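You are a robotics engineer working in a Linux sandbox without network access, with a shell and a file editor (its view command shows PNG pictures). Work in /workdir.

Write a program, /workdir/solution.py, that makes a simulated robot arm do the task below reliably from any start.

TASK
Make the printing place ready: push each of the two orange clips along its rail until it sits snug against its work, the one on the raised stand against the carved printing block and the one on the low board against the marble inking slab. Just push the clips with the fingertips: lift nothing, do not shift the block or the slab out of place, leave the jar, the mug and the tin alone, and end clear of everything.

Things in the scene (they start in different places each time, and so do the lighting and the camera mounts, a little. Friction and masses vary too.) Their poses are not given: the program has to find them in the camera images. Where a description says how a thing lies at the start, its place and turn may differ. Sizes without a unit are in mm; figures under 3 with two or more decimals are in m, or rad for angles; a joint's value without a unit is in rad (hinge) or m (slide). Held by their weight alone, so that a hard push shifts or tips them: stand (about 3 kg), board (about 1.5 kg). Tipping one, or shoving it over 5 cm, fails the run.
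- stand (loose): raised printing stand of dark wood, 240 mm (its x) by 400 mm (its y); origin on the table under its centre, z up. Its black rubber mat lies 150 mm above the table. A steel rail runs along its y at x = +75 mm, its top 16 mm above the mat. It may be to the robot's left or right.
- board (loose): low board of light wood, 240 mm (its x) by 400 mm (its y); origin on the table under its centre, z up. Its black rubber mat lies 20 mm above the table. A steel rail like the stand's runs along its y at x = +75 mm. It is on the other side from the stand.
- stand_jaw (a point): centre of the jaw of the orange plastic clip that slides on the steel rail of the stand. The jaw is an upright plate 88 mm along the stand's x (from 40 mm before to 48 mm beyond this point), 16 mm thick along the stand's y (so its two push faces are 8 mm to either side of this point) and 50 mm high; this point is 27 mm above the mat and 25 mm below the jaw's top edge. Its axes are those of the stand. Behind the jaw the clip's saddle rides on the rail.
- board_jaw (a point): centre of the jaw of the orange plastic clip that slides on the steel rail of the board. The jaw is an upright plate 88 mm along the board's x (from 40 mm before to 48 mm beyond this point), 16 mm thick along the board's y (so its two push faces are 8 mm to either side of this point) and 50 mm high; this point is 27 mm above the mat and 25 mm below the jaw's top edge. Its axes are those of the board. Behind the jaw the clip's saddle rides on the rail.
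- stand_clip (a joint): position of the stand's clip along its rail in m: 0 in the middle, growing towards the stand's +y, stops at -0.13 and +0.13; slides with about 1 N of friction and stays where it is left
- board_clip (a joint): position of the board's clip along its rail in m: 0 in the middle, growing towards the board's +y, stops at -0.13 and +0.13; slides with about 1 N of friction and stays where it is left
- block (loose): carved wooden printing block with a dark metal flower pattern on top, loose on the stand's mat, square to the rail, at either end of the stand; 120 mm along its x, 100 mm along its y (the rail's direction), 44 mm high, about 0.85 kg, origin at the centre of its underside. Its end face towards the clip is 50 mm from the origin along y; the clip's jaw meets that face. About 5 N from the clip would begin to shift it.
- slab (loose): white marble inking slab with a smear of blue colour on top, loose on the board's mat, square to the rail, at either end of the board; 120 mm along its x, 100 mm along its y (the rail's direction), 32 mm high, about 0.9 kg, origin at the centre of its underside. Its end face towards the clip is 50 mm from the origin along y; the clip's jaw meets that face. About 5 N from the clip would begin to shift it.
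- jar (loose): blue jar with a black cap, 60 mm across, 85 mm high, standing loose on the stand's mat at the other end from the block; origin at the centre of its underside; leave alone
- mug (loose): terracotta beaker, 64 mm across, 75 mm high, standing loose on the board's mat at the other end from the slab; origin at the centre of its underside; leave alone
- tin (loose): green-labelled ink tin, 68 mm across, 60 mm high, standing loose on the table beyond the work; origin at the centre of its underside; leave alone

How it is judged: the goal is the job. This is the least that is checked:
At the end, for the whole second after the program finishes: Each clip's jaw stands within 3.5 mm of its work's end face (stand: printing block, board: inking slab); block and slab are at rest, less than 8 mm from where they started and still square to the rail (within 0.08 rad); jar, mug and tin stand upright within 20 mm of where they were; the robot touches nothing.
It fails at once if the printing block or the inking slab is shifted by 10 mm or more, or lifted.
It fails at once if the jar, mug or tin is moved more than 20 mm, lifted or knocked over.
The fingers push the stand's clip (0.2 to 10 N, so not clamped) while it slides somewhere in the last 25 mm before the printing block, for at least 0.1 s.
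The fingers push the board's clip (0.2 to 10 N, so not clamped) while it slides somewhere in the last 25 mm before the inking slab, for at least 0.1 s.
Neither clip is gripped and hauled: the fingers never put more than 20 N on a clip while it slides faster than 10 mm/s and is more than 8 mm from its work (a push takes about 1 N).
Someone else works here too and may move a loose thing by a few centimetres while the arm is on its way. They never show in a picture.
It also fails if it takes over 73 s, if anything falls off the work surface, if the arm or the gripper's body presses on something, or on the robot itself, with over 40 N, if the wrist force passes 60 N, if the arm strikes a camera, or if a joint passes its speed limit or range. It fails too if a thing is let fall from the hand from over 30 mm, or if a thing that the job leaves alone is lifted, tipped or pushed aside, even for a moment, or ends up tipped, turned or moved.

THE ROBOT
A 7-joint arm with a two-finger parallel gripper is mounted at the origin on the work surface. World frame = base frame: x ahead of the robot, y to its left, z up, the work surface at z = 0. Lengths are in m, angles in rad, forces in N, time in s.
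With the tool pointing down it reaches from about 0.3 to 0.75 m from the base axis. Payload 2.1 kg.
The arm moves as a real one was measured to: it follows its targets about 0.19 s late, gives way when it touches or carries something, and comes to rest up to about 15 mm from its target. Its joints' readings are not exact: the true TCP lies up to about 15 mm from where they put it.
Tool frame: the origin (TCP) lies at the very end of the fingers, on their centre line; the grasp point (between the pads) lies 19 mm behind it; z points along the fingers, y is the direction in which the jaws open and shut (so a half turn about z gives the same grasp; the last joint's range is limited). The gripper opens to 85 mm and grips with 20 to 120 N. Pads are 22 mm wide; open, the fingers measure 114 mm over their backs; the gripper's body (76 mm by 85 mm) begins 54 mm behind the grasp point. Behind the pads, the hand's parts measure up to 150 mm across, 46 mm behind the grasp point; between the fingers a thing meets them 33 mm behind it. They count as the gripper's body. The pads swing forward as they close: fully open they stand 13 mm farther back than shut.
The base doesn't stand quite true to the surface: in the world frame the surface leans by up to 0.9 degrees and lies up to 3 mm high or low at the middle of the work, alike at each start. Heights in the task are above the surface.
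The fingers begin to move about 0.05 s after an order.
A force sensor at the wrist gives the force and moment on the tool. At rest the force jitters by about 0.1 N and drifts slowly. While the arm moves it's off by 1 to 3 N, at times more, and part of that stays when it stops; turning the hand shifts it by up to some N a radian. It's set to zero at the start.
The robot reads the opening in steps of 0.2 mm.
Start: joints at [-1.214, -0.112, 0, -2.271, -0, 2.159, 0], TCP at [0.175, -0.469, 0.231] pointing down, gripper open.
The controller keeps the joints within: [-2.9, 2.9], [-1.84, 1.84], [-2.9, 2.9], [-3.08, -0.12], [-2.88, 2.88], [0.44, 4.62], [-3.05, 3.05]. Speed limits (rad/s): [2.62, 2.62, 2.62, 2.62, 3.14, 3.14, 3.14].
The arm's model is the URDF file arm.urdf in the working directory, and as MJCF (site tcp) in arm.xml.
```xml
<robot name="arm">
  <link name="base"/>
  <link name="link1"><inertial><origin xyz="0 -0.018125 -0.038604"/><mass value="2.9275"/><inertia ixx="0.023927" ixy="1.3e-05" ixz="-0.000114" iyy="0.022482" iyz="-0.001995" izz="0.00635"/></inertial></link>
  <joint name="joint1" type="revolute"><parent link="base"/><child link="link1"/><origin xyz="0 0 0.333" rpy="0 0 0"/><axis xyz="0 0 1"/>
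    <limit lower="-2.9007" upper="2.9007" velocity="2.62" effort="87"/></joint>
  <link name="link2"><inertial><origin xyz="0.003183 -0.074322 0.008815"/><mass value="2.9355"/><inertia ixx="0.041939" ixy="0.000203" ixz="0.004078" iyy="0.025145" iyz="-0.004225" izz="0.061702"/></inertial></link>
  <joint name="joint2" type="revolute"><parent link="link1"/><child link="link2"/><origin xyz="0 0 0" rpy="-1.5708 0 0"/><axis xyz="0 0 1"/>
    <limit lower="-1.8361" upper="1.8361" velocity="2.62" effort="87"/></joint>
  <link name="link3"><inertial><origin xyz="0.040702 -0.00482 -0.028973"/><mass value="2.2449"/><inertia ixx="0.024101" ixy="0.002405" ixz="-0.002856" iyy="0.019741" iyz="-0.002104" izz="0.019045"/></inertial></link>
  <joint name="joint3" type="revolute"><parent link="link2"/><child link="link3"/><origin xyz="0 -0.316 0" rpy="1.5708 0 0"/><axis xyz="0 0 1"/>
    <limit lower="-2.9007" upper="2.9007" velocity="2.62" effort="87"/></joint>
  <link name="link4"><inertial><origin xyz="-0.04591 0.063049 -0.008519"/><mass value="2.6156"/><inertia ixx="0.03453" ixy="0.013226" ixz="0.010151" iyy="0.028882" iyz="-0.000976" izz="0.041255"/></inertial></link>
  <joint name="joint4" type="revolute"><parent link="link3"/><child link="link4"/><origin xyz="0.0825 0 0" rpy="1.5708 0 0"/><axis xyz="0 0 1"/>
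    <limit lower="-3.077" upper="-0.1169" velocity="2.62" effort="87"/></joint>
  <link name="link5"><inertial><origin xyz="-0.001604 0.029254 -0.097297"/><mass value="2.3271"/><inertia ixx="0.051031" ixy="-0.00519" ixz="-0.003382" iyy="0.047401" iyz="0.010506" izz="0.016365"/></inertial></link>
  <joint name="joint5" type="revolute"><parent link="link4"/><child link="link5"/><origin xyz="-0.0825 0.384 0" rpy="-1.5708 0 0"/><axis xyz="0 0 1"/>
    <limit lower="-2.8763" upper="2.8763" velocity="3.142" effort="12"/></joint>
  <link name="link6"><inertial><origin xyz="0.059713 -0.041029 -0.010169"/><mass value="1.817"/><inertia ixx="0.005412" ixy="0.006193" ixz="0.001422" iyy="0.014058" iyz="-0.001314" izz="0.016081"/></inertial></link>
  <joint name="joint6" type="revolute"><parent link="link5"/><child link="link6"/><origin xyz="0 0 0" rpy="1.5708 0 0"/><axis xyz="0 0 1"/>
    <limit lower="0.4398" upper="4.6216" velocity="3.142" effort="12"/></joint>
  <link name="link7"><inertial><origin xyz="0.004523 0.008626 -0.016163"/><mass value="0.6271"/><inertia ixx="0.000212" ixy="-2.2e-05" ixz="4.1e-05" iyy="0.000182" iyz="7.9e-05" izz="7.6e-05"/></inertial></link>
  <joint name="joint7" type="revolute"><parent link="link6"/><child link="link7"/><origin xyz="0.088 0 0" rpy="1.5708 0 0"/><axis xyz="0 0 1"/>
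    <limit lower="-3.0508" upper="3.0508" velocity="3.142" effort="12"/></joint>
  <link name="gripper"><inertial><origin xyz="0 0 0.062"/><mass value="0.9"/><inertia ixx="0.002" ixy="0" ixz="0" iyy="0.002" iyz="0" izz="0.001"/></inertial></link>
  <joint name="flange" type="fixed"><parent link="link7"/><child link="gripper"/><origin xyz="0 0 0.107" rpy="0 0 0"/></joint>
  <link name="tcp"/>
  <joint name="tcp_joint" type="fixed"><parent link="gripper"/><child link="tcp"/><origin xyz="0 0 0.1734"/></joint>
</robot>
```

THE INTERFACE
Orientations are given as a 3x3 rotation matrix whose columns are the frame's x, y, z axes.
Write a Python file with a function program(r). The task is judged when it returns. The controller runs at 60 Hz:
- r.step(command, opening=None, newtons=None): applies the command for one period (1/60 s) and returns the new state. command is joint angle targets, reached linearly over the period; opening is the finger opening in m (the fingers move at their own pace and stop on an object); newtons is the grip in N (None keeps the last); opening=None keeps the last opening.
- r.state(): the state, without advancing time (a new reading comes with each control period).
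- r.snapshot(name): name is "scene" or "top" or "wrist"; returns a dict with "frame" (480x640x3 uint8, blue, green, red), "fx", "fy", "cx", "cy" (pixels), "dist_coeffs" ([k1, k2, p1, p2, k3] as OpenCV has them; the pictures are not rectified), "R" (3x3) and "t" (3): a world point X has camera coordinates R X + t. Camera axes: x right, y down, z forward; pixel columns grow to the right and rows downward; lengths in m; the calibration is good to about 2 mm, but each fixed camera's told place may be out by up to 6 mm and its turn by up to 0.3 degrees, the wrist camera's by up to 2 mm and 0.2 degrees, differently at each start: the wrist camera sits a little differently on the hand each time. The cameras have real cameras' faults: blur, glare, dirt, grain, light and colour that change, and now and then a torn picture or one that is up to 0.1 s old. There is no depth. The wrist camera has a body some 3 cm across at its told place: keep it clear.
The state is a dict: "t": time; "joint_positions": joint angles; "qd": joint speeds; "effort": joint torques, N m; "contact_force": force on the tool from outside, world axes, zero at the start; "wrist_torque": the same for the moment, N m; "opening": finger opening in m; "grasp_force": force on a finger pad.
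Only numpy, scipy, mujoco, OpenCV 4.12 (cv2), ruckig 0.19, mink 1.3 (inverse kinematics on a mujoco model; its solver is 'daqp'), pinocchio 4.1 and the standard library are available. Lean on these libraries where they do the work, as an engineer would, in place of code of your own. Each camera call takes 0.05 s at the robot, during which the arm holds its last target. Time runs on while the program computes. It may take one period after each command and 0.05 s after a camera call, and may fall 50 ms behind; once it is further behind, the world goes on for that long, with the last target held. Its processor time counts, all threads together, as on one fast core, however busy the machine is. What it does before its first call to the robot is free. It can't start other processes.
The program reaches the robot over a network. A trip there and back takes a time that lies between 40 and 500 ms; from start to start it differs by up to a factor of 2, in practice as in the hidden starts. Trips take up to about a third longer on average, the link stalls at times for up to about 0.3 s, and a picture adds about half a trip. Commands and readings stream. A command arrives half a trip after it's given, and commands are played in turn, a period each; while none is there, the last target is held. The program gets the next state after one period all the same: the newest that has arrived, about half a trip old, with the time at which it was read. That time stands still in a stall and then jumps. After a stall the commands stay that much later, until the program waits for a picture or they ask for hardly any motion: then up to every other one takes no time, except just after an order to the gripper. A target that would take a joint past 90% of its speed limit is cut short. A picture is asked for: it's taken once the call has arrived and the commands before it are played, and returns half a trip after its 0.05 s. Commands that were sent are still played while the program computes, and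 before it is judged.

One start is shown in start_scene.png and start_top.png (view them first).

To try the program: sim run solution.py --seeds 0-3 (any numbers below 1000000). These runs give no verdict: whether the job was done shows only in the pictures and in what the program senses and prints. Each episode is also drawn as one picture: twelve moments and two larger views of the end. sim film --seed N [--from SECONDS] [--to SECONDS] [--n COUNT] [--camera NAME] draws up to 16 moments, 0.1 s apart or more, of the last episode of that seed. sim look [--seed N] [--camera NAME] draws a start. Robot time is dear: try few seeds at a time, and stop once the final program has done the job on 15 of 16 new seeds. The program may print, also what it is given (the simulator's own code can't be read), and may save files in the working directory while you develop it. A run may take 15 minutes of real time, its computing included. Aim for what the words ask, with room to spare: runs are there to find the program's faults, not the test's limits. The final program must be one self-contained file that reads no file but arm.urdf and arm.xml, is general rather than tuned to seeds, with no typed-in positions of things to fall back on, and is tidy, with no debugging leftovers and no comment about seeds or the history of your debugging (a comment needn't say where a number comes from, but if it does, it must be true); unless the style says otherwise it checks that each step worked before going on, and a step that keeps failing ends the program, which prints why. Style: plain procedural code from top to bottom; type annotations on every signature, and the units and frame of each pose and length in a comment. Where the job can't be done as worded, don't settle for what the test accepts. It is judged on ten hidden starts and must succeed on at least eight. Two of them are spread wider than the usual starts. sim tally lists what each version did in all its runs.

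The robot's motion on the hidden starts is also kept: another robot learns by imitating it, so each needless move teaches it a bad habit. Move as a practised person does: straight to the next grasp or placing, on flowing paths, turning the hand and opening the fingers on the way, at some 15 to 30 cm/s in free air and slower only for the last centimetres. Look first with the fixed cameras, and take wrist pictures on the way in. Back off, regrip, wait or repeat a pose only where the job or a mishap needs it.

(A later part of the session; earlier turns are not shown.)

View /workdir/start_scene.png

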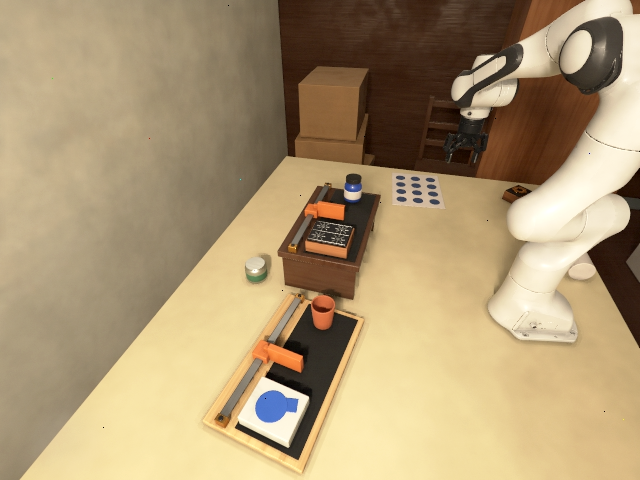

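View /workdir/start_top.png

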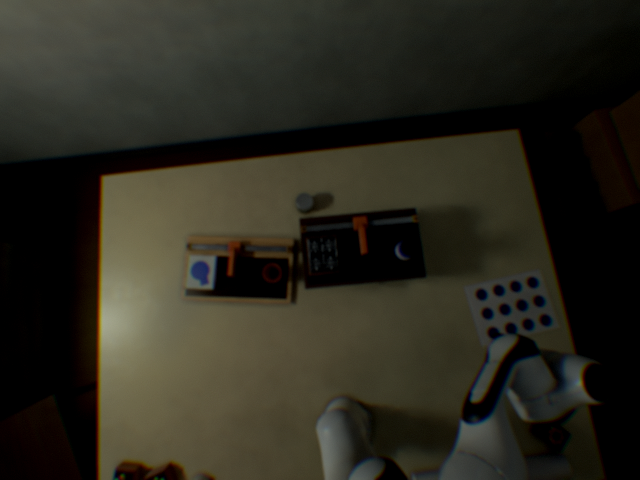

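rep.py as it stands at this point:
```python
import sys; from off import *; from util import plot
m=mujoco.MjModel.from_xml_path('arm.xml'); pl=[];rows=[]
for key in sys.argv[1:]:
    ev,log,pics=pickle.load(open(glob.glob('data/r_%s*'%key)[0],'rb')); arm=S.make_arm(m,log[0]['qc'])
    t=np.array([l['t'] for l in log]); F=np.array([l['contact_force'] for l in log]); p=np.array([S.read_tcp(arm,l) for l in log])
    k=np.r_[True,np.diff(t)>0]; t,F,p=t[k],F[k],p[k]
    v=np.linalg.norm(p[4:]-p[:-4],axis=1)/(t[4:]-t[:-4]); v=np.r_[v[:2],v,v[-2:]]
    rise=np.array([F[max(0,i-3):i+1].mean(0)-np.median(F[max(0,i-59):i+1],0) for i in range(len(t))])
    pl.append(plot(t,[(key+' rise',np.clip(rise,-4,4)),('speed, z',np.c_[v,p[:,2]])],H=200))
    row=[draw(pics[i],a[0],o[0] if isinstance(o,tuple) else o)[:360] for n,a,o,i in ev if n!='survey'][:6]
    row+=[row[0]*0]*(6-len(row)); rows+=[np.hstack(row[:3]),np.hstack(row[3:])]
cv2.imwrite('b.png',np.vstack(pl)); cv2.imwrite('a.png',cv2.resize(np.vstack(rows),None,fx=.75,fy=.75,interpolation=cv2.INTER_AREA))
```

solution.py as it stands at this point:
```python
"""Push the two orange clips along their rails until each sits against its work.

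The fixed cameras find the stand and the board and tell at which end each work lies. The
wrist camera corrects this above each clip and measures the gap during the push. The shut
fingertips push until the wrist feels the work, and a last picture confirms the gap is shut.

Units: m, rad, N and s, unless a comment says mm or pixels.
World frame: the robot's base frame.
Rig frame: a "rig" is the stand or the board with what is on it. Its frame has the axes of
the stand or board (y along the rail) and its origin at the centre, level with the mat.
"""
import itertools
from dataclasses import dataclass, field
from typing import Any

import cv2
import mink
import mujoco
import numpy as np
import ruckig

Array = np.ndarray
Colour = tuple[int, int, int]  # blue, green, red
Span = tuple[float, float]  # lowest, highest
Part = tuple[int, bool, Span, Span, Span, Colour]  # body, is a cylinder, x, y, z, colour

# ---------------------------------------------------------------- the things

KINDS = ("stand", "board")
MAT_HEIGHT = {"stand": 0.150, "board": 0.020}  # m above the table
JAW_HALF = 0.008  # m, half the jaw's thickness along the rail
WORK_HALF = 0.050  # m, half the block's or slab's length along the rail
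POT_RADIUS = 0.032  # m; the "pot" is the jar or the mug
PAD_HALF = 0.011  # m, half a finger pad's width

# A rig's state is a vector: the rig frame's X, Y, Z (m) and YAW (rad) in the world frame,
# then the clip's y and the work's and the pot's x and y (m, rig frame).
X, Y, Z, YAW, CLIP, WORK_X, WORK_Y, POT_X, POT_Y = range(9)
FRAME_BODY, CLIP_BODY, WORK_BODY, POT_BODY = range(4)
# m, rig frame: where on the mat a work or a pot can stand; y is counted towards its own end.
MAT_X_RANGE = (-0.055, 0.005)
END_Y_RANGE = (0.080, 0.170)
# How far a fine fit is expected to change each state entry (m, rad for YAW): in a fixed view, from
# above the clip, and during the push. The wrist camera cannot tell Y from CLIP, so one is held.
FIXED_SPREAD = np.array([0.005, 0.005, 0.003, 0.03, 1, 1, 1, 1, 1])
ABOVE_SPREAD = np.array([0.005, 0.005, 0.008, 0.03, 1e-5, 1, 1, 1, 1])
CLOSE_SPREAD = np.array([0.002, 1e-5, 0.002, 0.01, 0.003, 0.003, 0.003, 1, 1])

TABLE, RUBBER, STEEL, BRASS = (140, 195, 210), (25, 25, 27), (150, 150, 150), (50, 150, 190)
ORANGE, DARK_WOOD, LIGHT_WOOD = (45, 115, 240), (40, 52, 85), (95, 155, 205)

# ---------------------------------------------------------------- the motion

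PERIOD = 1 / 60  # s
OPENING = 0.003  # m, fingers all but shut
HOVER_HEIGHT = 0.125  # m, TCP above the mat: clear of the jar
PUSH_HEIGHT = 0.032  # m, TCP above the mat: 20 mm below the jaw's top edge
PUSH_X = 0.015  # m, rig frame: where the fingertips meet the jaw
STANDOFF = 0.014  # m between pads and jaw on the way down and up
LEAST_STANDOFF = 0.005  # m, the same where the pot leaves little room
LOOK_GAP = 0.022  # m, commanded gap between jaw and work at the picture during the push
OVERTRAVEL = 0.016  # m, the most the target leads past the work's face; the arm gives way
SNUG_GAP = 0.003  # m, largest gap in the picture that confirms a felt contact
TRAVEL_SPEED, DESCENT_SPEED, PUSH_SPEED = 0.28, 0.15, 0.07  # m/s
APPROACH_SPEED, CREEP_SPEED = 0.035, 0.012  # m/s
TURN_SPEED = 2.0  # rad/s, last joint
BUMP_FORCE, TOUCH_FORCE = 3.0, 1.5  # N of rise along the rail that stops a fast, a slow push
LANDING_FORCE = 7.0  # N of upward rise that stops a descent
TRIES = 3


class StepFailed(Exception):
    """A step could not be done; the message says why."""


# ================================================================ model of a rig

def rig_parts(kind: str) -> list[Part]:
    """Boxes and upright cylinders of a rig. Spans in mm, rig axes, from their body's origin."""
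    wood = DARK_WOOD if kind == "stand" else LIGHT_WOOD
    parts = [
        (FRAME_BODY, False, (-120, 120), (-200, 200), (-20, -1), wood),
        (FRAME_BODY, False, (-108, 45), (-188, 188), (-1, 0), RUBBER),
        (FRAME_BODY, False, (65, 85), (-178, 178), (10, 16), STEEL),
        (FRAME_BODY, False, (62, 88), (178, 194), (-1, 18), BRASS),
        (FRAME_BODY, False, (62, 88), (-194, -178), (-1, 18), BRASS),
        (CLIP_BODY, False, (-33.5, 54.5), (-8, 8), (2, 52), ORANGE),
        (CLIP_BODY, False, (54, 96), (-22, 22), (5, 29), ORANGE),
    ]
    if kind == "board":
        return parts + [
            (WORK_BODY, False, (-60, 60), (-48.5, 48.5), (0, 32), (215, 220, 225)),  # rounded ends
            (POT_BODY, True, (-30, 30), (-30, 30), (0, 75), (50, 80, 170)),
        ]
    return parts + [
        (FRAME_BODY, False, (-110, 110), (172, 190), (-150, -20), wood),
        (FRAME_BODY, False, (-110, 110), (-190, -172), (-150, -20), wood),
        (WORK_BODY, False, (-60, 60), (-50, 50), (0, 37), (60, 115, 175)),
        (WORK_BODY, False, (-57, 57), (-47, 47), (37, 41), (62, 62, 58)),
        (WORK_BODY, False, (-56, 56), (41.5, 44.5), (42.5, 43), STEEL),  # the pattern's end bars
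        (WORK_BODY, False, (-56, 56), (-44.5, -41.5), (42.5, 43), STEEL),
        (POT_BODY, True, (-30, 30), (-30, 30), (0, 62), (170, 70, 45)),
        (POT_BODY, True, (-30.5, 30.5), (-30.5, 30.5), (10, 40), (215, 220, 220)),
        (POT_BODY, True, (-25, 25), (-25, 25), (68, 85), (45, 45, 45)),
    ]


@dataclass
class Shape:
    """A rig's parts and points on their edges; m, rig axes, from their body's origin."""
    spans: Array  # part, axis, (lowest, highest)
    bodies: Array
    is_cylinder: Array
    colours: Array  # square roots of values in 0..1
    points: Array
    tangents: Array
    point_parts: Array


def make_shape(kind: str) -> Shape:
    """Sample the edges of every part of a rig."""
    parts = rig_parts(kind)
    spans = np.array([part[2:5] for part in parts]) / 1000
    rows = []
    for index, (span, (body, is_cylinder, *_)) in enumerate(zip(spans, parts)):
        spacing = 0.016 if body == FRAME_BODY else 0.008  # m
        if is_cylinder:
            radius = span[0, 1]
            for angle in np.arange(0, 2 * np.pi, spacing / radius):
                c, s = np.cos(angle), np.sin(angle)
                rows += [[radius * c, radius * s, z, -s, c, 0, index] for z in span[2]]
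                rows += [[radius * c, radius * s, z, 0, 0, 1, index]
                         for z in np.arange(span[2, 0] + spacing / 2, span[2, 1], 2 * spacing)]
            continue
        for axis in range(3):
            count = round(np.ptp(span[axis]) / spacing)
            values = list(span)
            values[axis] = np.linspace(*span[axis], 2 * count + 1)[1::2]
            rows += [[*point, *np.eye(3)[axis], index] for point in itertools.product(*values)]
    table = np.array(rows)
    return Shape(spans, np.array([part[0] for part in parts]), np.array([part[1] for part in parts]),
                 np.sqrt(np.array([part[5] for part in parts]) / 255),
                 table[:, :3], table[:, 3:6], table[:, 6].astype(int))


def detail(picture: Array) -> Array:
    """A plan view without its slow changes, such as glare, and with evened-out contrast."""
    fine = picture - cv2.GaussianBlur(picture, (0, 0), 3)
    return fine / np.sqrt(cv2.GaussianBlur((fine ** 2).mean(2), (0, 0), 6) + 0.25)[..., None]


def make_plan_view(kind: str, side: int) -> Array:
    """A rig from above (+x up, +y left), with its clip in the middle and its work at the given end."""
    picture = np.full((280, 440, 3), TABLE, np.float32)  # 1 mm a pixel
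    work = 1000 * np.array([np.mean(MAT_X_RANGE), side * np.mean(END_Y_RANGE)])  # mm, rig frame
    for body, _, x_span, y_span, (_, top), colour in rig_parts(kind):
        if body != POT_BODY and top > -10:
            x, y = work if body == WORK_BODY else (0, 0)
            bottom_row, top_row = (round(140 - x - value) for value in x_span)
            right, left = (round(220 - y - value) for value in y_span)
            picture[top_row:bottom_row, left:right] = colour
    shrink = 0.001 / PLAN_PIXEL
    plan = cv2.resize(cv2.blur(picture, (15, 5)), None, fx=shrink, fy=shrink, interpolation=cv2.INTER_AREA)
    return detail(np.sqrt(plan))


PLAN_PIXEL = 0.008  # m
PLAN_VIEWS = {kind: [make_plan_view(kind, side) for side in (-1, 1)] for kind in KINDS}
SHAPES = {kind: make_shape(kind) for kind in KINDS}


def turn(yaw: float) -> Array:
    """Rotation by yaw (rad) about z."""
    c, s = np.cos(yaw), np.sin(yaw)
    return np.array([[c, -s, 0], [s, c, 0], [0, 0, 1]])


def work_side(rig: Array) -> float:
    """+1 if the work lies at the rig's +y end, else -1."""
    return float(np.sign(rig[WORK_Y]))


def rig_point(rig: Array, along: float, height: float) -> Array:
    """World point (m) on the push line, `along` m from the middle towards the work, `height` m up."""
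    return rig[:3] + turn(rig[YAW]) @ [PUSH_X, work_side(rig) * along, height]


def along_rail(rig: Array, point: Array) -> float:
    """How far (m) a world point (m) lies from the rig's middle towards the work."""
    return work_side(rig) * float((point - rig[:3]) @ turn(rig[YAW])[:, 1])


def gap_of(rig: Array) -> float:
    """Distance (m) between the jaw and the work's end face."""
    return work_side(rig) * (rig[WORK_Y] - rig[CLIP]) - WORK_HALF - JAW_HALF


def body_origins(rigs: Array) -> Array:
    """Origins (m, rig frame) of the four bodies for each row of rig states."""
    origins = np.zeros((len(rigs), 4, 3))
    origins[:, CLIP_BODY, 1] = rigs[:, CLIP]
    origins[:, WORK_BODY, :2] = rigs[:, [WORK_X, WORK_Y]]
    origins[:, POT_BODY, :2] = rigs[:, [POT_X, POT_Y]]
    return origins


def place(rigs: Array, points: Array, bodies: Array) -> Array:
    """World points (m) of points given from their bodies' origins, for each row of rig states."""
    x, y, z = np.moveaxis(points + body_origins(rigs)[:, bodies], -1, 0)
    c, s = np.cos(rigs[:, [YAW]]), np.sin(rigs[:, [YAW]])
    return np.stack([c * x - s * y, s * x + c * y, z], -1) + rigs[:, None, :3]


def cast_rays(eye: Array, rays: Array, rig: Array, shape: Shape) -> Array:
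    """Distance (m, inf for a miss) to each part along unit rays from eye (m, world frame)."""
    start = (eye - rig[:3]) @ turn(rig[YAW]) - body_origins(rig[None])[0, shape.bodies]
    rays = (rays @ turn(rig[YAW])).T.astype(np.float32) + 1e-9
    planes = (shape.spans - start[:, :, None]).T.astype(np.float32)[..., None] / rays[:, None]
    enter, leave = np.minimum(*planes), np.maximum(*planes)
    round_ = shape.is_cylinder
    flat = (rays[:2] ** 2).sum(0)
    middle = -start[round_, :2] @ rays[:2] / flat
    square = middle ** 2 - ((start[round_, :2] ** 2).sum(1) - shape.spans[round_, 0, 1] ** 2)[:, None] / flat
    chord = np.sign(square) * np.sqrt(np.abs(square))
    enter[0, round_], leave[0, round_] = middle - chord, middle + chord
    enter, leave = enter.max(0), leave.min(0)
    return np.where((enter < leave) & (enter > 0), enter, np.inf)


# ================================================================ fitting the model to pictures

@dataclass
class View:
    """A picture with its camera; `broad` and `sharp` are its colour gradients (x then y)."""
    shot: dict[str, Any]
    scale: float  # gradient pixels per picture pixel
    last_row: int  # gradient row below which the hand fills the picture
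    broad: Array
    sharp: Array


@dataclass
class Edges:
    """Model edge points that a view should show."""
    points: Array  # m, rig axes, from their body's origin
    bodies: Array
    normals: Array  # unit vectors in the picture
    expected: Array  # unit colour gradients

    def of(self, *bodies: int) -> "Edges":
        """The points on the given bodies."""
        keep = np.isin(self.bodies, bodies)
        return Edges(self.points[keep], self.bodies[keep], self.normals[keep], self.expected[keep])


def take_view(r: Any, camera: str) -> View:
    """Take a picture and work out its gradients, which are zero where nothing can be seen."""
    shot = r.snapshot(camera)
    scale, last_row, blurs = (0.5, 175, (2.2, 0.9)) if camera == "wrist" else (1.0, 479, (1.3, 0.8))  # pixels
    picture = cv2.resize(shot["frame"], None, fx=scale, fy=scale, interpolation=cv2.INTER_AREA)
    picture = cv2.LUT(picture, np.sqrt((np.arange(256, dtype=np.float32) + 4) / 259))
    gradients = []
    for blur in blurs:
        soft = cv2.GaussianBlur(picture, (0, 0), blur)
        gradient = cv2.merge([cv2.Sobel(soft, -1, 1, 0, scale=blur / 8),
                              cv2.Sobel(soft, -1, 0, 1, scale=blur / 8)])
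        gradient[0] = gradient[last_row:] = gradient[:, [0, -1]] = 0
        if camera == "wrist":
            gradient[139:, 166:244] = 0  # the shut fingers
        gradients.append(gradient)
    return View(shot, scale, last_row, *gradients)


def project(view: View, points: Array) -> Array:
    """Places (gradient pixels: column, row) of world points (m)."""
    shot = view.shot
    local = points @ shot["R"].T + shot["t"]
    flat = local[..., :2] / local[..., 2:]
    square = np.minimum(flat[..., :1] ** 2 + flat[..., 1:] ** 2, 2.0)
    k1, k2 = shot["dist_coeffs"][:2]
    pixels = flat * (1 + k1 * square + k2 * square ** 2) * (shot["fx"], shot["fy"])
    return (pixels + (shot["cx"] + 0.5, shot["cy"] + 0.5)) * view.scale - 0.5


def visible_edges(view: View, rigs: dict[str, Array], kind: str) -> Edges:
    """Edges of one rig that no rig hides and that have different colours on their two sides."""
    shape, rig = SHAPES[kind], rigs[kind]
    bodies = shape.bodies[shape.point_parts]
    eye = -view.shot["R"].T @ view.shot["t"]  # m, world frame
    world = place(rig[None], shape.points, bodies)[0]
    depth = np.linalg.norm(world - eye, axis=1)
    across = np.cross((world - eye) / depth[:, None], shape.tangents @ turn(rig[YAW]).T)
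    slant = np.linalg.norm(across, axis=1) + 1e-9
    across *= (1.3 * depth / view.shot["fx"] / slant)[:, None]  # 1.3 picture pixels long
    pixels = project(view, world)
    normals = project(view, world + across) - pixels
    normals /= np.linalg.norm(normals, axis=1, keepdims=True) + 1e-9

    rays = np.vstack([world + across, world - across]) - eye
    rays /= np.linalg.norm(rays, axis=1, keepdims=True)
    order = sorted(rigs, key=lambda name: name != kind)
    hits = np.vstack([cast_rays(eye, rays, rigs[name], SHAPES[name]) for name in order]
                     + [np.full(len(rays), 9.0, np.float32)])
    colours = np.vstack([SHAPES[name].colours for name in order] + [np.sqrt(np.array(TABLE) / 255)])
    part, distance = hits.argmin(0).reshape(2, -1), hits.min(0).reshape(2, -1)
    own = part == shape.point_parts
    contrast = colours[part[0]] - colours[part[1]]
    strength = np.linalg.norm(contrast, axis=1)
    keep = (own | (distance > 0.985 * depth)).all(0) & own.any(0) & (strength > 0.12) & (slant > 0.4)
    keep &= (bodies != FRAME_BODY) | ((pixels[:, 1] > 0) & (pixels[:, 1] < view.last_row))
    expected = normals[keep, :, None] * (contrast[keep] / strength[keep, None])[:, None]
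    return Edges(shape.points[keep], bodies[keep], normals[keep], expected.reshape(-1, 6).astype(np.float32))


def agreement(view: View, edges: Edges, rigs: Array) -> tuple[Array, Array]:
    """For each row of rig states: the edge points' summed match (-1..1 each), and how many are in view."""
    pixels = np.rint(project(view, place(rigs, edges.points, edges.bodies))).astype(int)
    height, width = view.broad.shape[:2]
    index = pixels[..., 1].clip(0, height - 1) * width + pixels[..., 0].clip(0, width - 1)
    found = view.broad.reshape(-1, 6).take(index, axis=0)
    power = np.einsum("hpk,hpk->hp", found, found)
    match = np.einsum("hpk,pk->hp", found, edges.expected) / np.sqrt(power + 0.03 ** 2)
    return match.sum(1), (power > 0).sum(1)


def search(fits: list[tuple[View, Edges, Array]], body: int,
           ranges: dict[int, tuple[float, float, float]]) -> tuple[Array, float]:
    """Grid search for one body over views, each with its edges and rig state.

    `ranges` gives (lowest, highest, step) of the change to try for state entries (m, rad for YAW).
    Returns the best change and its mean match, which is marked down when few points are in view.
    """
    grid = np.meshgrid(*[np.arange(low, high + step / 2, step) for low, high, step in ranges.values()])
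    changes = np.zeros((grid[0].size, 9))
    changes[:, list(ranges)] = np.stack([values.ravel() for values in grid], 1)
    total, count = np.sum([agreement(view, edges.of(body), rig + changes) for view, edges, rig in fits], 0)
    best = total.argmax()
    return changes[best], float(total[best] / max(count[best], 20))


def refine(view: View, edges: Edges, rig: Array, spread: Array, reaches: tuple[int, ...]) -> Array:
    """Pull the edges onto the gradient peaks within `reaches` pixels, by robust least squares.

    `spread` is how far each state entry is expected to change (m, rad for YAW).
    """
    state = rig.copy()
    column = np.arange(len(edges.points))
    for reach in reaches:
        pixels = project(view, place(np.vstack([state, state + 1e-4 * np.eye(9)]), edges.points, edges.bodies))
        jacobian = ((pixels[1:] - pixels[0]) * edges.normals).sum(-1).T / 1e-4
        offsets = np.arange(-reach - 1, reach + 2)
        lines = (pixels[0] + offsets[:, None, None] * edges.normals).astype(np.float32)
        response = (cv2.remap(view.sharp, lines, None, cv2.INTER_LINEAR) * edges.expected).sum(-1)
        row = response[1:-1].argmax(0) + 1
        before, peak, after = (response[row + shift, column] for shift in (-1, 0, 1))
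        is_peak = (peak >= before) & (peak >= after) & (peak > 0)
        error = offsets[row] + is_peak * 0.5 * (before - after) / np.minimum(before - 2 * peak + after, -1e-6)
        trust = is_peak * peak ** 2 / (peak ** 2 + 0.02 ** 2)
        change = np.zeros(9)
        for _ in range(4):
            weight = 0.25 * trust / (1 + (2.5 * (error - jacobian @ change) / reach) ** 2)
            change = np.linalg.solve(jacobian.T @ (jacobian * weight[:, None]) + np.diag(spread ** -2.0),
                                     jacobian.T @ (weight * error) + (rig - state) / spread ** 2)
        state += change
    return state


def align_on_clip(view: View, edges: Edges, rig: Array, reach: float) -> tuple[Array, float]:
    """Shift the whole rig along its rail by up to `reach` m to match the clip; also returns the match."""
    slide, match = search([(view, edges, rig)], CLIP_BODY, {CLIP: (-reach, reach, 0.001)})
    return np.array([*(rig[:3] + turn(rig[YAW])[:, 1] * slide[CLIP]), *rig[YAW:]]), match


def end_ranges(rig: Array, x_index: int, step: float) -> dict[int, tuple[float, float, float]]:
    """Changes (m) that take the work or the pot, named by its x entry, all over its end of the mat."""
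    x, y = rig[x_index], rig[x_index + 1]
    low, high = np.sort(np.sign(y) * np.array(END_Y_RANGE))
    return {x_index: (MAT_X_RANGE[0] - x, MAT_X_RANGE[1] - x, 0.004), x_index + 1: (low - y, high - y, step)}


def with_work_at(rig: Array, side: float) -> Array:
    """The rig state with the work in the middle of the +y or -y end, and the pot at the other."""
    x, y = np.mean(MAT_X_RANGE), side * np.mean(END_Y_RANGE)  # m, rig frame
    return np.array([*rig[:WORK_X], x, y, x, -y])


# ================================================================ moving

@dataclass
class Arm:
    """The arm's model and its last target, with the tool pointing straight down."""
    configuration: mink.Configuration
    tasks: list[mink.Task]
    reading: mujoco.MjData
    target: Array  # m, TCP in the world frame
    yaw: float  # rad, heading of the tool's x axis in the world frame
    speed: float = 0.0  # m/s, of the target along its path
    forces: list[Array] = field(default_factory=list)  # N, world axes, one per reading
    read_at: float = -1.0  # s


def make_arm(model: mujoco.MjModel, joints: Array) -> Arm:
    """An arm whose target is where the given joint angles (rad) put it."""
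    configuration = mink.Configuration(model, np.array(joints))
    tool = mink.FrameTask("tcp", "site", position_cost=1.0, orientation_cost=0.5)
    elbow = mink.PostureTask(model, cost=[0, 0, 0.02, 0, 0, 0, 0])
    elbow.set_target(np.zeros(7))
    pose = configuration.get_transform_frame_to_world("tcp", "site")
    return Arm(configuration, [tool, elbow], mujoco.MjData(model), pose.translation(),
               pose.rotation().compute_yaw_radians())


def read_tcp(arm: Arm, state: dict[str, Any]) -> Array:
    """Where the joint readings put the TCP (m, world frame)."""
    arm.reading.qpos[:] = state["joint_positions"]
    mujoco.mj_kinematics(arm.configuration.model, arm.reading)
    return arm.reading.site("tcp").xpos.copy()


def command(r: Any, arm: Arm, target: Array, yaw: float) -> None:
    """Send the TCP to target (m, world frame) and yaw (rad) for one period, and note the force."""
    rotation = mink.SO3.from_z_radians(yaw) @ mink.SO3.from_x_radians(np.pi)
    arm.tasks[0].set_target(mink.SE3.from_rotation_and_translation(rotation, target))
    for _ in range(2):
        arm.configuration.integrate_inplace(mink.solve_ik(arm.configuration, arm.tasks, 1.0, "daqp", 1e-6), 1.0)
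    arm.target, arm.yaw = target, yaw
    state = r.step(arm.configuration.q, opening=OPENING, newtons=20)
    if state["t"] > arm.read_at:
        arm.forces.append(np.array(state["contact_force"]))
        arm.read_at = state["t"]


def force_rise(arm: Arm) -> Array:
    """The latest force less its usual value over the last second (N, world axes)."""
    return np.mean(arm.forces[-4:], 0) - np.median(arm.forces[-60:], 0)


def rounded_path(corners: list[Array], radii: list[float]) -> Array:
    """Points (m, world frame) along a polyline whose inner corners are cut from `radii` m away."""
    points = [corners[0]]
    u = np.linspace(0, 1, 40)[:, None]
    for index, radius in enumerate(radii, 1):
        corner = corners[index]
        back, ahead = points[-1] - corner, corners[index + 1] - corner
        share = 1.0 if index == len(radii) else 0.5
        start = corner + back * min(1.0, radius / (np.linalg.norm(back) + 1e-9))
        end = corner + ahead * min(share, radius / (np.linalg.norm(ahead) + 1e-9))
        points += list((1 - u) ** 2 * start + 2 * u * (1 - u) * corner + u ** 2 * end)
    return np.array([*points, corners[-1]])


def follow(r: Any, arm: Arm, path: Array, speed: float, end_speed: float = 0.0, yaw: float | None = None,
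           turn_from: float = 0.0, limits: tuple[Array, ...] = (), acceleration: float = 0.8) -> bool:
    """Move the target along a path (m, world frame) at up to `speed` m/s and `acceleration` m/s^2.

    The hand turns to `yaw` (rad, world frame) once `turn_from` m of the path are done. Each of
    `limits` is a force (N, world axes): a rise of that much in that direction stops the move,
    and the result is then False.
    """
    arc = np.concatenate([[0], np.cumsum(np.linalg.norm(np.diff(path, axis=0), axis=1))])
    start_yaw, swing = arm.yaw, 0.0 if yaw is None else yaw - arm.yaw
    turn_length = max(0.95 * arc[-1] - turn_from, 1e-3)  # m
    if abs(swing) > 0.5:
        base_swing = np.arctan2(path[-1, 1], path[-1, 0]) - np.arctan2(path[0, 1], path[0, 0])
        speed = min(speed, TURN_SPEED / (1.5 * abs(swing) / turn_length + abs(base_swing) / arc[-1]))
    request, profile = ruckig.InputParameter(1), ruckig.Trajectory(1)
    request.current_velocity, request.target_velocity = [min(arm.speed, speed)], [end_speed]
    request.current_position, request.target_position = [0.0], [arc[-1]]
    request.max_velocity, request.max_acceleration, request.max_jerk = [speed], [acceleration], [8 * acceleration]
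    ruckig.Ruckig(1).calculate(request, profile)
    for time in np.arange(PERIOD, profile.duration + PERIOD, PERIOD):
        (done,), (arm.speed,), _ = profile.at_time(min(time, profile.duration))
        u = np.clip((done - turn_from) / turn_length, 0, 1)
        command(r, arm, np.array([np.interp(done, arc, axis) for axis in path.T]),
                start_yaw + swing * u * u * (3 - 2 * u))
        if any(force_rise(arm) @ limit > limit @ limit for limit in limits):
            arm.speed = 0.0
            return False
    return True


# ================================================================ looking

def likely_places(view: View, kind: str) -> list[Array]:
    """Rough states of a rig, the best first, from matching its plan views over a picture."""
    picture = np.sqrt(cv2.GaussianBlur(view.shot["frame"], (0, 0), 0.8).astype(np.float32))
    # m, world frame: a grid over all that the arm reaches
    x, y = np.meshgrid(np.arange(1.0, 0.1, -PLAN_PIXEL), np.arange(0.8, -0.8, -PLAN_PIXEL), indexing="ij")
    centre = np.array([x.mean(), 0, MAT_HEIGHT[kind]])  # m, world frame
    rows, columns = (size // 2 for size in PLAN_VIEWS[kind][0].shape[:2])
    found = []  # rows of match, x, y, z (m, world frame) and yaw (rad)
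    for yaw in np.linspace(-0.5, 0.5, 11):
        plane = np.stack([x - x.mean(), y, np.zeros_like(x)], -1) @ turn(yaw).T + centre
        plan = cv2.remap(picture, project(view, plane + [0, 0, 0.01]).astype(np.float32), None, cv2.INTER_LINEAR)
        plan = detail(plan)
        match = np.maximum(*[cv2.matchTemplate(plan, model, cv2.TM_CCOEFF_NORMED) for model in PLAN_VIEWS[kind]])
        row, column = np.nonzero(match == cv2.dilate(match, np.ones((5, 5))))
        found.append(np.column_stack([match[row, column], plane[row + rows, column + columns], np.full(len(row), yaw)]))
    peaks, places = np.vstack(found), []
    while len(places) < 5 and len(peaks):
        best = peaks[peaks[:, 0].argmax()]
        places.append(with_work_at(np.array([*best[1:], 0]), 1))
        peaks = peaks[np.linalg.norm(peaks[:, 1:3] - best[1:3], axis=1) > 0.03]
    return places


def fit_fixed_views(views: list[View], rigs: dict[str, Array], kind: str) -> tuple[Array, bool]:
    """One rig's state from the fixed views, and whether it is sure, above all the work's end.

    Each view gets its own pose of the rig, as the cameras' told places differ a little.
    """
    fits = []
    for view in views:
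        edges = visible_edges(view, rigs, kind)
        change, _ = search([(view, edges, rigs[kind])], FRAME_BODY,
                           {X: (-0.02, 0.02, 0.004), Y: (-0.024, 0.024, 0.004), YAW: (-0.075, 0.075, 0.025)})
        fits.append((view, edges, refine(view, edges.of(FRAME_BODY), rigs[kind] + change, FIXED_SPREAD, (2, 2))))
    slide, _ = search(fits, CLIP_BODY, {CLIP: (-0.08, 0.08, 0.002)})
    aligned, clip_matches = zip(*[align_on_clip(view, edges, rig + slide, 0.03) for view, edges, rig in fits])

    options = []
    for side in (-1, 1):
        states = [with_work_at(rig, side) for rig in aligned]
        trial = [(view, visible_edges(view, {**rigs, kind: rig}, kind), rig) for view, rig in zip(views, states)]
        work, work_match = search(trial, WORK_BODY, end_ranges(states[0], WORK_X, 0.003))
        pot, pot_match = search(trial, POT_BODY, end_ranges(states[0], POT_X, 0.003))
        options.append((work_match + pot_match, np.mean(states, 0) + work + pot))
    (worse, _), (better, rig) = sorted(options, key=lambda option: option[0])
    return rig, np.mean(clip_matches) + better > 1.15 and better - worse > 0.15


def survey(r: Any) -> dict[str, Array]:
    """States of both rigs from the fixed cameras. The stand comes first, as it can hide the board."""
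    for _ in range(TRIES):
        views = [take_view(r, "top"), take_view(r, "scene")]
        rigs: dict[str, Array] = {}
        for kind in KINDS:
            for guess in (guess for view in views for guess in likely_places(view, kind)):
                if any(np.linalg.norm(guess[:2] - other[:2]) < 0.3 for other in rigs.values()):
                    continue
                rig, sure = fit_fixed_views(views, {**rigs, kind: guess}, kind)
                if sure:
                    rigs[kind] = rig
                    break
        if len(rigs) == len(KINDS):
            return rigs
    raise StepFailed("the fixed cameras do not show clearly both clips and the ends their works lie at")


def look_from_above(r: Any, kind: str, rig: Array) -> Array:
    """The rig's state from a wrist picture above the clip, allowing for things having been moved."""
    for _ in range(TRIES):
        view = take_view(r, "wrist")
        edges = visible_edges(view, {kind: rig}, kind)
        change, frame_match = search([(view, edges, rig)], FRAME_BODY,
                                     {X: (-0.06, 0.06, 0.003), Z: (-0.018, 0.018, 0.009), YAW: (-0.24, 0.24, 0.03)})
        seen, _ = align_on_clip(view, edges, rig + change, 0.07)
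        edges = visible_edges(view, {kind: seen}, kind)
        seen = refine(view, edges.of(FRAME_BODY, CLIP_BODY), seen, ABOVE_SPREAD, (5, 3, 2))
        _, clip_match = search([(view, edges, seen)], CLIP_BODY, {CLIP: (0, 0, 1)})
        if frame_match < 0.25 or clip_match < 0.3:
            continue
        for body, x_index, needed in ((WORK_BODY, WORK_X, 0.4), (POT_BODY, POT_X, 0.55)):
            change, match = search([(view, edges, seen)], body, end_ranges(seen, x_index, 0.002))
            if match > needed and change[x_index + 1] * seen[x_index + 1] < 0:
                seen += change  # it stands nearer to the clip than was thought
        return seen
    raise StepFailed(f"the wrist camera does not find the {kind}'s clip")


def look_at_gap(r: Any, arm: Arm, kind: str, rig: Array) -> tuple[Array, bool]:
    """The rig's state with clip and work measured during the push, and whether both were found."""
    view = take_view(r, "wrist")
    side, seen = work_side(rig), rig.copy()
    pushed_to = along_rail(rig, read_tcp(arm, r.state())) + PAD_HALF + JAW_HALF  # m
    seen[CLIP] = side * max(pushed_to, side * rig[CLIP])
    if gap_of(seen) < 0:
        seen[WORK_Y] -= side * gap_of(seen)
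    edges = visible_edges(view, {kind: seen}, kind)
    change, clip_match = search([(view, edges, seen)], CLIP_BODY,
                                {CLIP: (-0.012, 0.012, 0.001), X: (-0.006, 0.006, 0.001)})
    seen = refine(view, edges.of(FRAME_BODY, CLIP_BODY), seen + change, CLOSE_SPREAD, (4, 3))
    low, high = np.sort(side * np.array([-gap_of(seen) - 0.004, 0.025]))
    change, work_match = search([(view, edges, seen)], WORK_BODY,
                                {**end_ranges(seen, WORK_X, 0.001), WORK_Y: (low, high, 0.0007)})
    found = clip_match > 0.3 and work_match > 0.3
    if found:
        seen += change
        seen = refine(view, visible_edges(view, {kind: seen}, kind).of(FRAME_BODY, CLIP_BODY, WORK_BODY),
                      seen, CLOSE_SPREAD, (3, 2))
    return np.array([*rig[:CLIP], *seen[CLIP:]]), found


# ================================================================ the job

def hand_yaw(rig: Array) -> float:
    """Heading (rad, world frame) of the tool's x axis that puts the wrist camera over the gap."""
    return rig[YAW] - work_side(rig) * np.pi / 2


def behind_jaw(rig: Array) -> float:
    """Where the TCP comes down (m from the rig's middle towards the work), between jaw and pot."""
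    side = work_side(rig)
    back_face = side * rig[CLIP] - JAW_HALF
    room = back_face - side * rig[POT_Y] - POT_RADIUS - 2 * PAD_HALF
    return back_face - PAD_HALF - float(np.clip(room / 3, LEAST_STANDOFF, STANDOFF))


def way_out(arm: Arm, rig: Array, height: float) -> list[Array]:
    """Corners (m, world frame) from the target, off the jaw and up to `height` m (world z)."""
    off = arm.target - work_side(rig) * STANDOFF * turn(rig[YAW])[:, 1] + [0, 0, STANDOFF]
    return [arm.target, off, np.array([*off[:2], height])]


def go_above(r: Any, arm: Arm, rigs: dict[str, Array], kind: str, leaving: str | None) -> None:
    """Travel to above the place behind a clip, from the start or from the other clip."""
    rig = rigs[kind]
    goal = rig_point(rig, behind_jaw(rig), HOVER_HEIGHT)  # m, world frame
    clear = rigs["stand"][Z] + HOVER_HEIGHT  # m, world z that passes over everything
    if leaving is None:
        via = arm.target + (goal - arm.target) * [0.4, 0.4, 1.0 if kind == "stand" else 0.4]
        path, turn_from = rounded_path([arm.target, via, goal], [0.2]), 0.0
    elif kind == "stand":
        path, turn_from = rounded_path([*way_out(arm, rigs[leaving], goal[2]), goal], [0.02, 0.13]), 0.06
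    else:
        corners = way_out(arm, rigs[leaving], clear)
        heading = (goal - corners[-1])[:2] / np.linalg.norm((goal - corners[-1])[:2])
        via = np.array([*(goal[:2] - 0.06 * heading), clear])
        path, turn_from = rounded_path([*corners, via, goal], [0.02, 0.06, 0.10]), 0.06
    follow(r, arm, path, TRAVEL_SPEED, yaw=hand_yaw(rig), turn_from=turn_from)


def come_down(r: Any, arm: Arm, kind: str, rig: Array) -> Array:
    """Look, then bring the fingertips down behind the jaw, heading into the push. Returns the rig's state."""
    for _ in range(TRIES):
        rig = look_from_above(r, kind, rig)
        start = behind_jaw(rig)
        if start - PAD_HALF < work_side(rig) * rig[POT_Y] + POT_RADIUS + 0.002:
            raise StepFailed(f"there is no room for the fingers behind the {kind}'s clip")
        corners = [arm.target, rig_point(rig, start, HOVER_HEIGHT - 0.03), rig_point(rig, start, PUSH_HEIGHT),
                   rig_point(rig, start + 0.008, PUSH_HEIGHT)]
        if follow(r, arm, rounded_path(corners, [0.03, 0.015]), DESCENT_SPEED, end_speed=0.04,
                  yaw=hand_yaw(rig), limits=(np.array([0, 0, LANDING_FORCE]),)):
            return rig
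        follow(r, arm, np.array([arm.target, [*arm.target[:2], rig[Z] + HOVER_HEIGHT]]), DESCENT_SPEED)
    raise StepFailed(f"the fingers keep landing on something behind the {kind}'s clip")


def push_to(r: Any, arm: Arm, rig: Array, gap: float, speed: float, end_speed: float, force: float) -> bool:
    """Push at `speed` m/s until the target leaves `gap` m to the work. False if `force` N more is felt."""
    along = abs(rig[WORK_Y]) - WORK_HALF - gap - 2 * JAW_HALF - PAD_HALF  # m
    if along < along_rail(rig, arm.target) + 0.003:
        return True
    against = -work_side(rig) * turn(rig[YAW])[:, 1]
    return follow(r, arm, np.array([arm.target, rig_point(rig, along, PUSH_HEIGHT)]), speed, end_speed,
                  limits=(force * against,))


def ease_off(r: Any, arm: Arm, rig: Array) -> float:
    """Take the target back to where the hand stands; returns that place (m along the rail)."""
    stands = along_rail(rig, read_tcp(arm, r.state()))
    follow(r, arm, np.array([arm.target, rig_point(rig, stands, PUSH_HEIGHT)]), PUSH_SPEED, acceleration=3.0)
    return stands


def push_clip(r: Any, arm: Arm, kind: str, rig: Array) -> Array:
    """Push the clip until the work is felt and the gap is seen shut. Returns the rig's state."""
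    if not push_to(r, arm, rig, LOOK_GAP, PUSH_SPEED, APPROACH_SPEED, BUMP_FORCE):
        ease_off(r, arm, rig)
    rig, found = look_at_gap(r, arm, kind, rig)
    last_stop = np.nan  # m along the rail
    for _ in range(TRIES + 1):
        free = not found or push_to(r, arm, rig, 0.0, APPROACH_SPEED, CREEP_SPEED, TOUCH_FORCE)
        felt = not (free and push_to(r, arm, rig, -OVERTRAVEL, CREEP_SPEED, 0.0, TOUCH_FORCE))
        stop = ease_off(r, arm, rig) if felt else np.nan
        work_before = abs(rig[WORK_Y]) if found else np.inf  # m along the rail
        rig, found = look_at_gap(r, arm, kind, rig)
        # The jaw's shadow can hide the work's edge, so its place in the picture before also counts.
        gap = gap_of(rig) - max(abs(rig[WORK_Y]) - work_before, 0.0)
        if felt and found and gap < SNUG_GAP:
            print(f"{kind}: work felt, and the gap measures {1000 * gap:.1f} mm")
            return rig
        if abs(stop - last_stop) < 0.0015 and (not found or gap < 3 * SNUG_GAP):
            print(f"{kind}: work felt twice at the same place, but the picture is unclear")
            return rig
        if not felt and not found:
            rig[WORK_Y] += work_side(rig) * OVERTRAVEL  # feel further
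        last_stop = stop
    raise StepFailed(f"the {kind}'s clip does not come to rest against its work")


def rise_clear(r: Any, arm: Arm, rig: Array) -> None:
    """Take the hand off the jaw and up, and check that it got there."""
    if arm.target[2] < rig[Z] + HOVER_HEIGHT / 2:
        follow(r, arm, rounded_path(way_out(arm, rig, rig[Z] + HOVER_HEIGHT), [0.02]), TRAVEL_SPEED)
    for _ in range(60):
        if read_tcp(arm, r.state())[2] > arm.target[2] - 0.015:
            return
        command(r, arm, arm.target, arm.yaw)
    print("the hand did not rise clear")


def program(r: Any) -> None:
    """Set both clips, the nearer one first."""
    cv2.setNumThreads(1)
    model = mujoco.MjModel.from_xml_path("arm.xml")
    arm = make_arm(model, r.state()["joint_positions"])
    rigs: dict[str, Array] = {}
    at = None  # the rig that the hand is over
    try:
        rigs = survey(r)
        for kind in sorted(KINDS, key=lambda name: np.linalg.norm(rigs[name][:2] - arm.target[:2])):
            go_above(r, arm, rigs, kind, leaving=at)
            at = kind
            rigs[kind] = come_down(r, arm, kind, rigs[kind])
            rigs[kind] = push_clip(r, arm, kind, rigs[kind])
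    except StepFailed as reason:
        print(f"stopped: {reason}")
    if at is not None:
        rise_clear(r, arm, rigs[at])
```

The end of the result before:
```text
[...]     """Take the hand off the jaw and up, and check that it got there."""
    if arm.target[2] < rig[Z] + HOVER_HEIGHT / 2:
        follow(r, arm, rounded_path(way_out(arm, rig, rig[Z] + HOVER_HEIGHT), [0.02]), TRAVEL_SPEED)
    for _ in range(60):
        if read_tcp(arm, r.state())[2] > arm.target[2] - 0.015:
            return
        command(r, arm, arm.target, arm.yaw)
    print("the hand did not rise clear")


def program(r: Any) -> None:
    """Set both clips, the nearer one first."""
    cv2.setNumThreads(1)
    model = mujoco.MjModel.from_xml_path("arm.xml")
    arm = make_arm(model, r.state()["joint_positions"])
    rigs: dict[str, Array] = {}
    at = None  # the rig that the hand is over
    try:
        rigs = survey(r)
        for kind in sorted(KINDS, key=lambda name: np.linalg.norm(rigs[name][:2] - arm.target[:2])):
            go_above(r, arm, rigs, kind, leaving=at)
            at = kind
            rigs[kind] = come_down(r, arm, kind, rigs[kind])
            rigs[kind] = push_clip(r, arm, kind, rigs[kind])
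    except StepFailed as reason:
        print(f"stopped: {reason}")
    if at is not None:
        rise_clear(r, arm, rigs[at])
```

```bash
cd /workdir; python - <<'E'
s=open('solution.py').read()
s=s.replace("acceleration: float = 0.8) -> bool:","jerk: float = JERK) -> bool:").replace("at up to `speed` m/s and `acceleration` m/s^2.","at up to `speed` m/s and `jerk` m/s^3.")
s=s.replace("[speed], [acceleration], [8 * acceleration]","[speed], [ACCELERATION], [jerk]")
s=s.replace("PUSH_SPEED, acceleration=3.0)","PUSH_SPEED, jerk=QUICK_JERK)")
s=s.replace("    follow(r, arm, path, TRAVEL_SPEED, yaw=hand_yaw(rig), turn_from=turn_from)","    # A soft arrival leaves the lagging hand almost still for the picture, which may be a little old.\n    follow(r, arm, path, TRAVEL_SPEED, yaw=hand_yaw(rig), turn_from=turn_from, jerk=SOFT_JERK)")
s=s.replace("TURN_SPEED = 2.0","ACCELERATION = 1.2  # m/s^2\nSOFT_JERK, JERK, QUICK_JERK = 1.5, 6.0, 25.0  # m/s^3\nTURN_SPEED = 2.0")
open('solution.py','w').write(s)
E
sim run dev.py --seeds 9; python rep.py 0.5773 ; sim run solution.py --seeds 100-105
```

View /workdir/b.png

```text
seed 9: ran (21.28 s, 0.74 s of it while the program computed)
  peaks (forces smoothed over 0.04 s; joint_speed as a share of its limit): {'wrist_N': 2.89, 'joint_speed': 0.4}
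  printed:
    0.8 survey stand[541, -188, 149, 96, 16, -31, -125, -19, 125] board[556, 252, 19, 151, 14, -23, -119, -15, 122] 
    4.5 look_from_above [545, -198, 156, 120, 16, -31, -125, -19, 125] gap 83.0  F0.83 C0.89 C0.90 W0.05 P0.22
    6.6 look_at_gap [545, -198, 156, 120, -29, -32, -123, -19, 125] gap 36.0  C0.88 W0.81
    8.4 look_at_gap [545, -198, 156, 120, -63, -32, -121, -19, 125] gap 0.1  C0.89 W0.77
    stand: work felt, and the gap measures 0.1 mm
    11.8 look_from_above [567, 249, 21, 163, 14, -7, -82, -15, 122] gap 38.0  F0.73 C0.68 C0.62 W0.58 P0.06
    13.4 look_at_gap [567, 249, 21, 163, 11, -9, -45, -15, 122] gap -2.0  C0.58 W0.37
    13.5 look_at_gap [567, 249, 21, 163, 3, -3, -65, -15, 122] gap 10.8  C0.45 W0.34
    15.3 look_at_gap [567, 249, 21, 163, -17, -3, -86, -15, 122] gap 10.7  C0.50 W0.30
    17.1 look_at_gap [567, 249, 21, 163, -39, -3, -118, -15, 122] gap 21.3  C0.50 W0.58
    18.8 look_at_gap [567, 249, 21, 163, -61, -25, -121, -15, 122] gap 2.7  C0.52 W0.67
    board: work felt, and the gap measures -0.8 mm
    key 0.5773_0.2147
seed 9 drawn, picture: /workdir/pics/film_38_9.png
1 run
seed 100: ran (16.54 s, 0.44 s of it while the program computed)
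  peaks (forces smoothed over 0.04 s; joint_speed as a share of its limit): {'wrist_N': 3.11, 'joint_speed': 0.32}
  printed:
    board: work felt, and the gap measures -1.5 mm
    stand: work felt, and the gap measures -0.1 mm
seed 101: ran (23.73 s, 0.47 s of it while the program computed)
  peaks (forces smoothed over 0.04 s; joint_speed as a share of its limit): {'wrist_N': 3.11, 'joint_speed': 0.41}
  printed:
    stand: work felt, and the gap measures 0.3 mm
    board: work felt, and the gap measures -0.9 mm
seed 102: ran (18.05 s, 0.57 s of it while the program computed)
  peaks (forces smoothed over 0.04 s; joint_speed as a share of its limit): {'wrist_N': 3.99, 'joint_speed': 0.38}
  printed:
    board: work felt, and the gap measures -0.4 mm
    stand: work felt, and the gap measures -0.5 mm
seed 103: ran (17.65 s, 0.4 s of it while the program computed)
  peaks (forces smoothed over 0.04 s; joint_speed as a share of its limit): {'wrist_N': 3.83, 'joint_speed': 0.45}
  printed:
    stand: work felt, and the gap measures 0.0 mm
    board: work felt, and the gap measures -0.5 mm
seed 104: ran (15.97 s, 0.55 s of it while the program computed)
  peaks (forces smoothed over 0.04 s; joint_speed as a share of its limit): {'wrist_N': 3.17, 'joint_speed': 0.31}
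  printed:
    board: work felt, and the gap measures -1.1 mm
    stand: work felt, and the gap measures 0.0 mm
seed 105: ran (16.97 s, 0.59 s of it while the program computed)
  peaks (forces smoothed over 0.04 s; joint_speed as a share of its limit): {'wrist_N': 3.22, 'joint_speed': 0.41}
  printed:
    board: work felt, and the gap measures -0.9 mm
    stand: work felt, and the gap measures -0.3 mm
seed 100 drawn, picture: /workdir/pics/film_44_100.png
seed 101 drawn, picture: /workdir/pics/film_44_101.png
seed 102 drawn, picture: /workdir/pics/film_44_102.png
seed 103 drawn, picture: /workdir/pics/film_44_103.png
seed 104 drawn, picture: /workdir/pics/film_44_104.png
seed 105 drawn, picture: /workdir/pics/film_44_105.png
6 run
```

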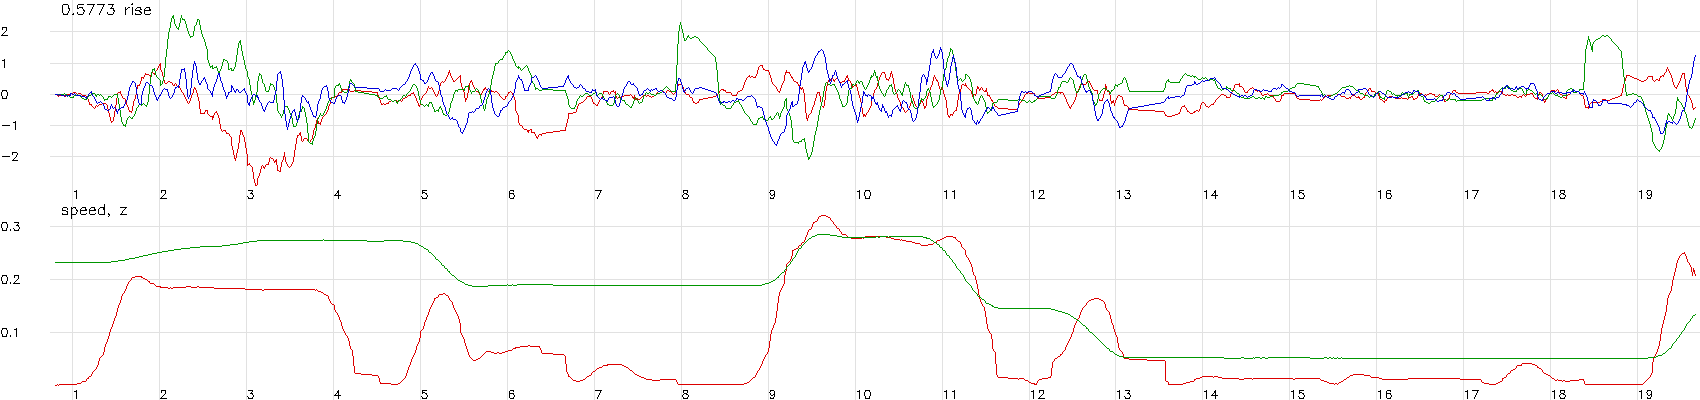

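View /workdir/a.png

```bash
cd /workdir; sim run dev.py --seeds 101
```

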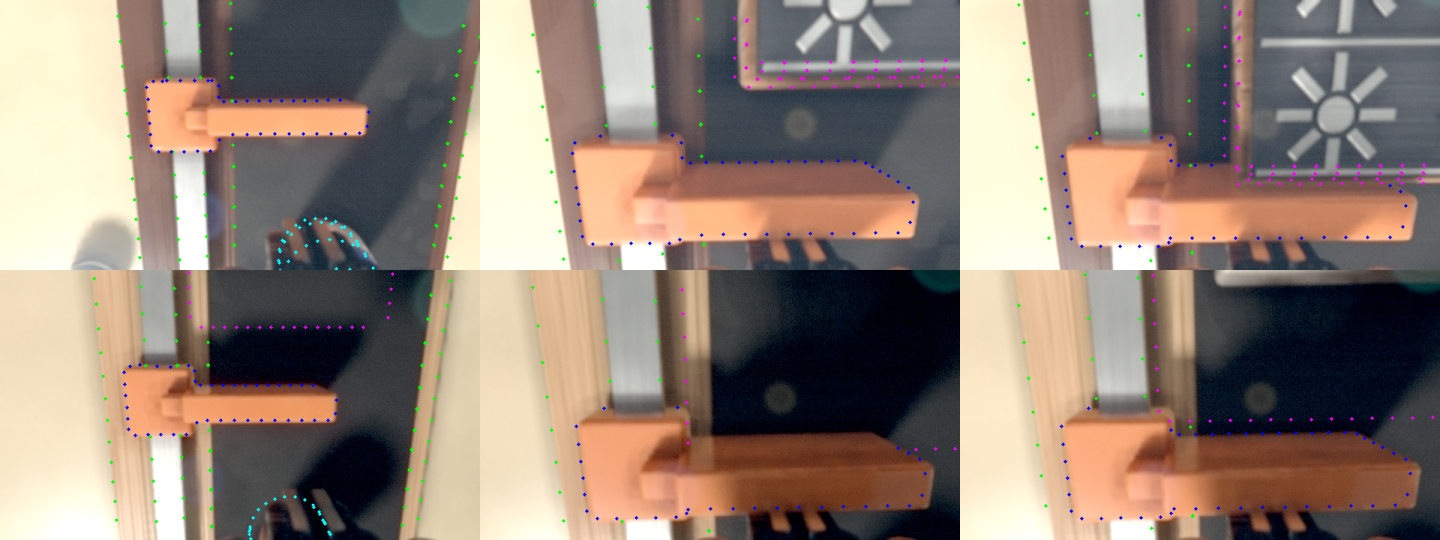

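```text
seed 101: ran (21.2 s, 0.61 s of it while the program computed)
  peaks (forces smoothed over 0.04 s; joint_speed as a share of its limit): {'wrist_N': 3.11, 'joint_speed': 0.41}
  printed:
    0.7 survey stand[471, -204, 149, 35, 12, -15, -140, -23, 137] board[536, 232, 20, -45, 26, -19, -113, -19, 143] 
    4.3 look_from_above [473, -207, 155, 59, 12, -3, -112, -23, 137] gap 66.0  F0.89 C0.81 C0.88 W0.42 P0.14
    6.1 look_at_gap [473, -207, 155, 59, -13, -3, -112, -23, 137] gap 41.3 NOTFOUND C0.88 W0.23
    9.7 look_at_gap [473, -207, 155, 59, -61, -7, -138, -23, 137] gap 19.0  C0.83 W0.45
    11.4 look_at_gap [473, -207, 155, 59, -79, -22, -137, -23, 137] gap 0.3  C0.83 W0.64
    stand: work felt, and the gap measures 0.3 mm
    14.9 look_from_above [544, 231, 20, -21, 26, -19, -113, -19, 143] gap 81.0  F0.75 C0.71 C0.69 W0.35 P0.15
    16.9 look_at_gap [544, 231, 20, -21, -16, 1, -113, -19, 143] gap 38.6  C0.64 W0.86
    18.8 look_at_gap [544, 231, 20, -21, -56, -18, -114, -19, 143] gap 0.2  C0.67 W0.78
    board: work felt, and the gap measures -0.6 mm
    key 0.5630_0.2181
seed 101 drawn, picture: /workdir/pics/film_45_101.png
1 run
```

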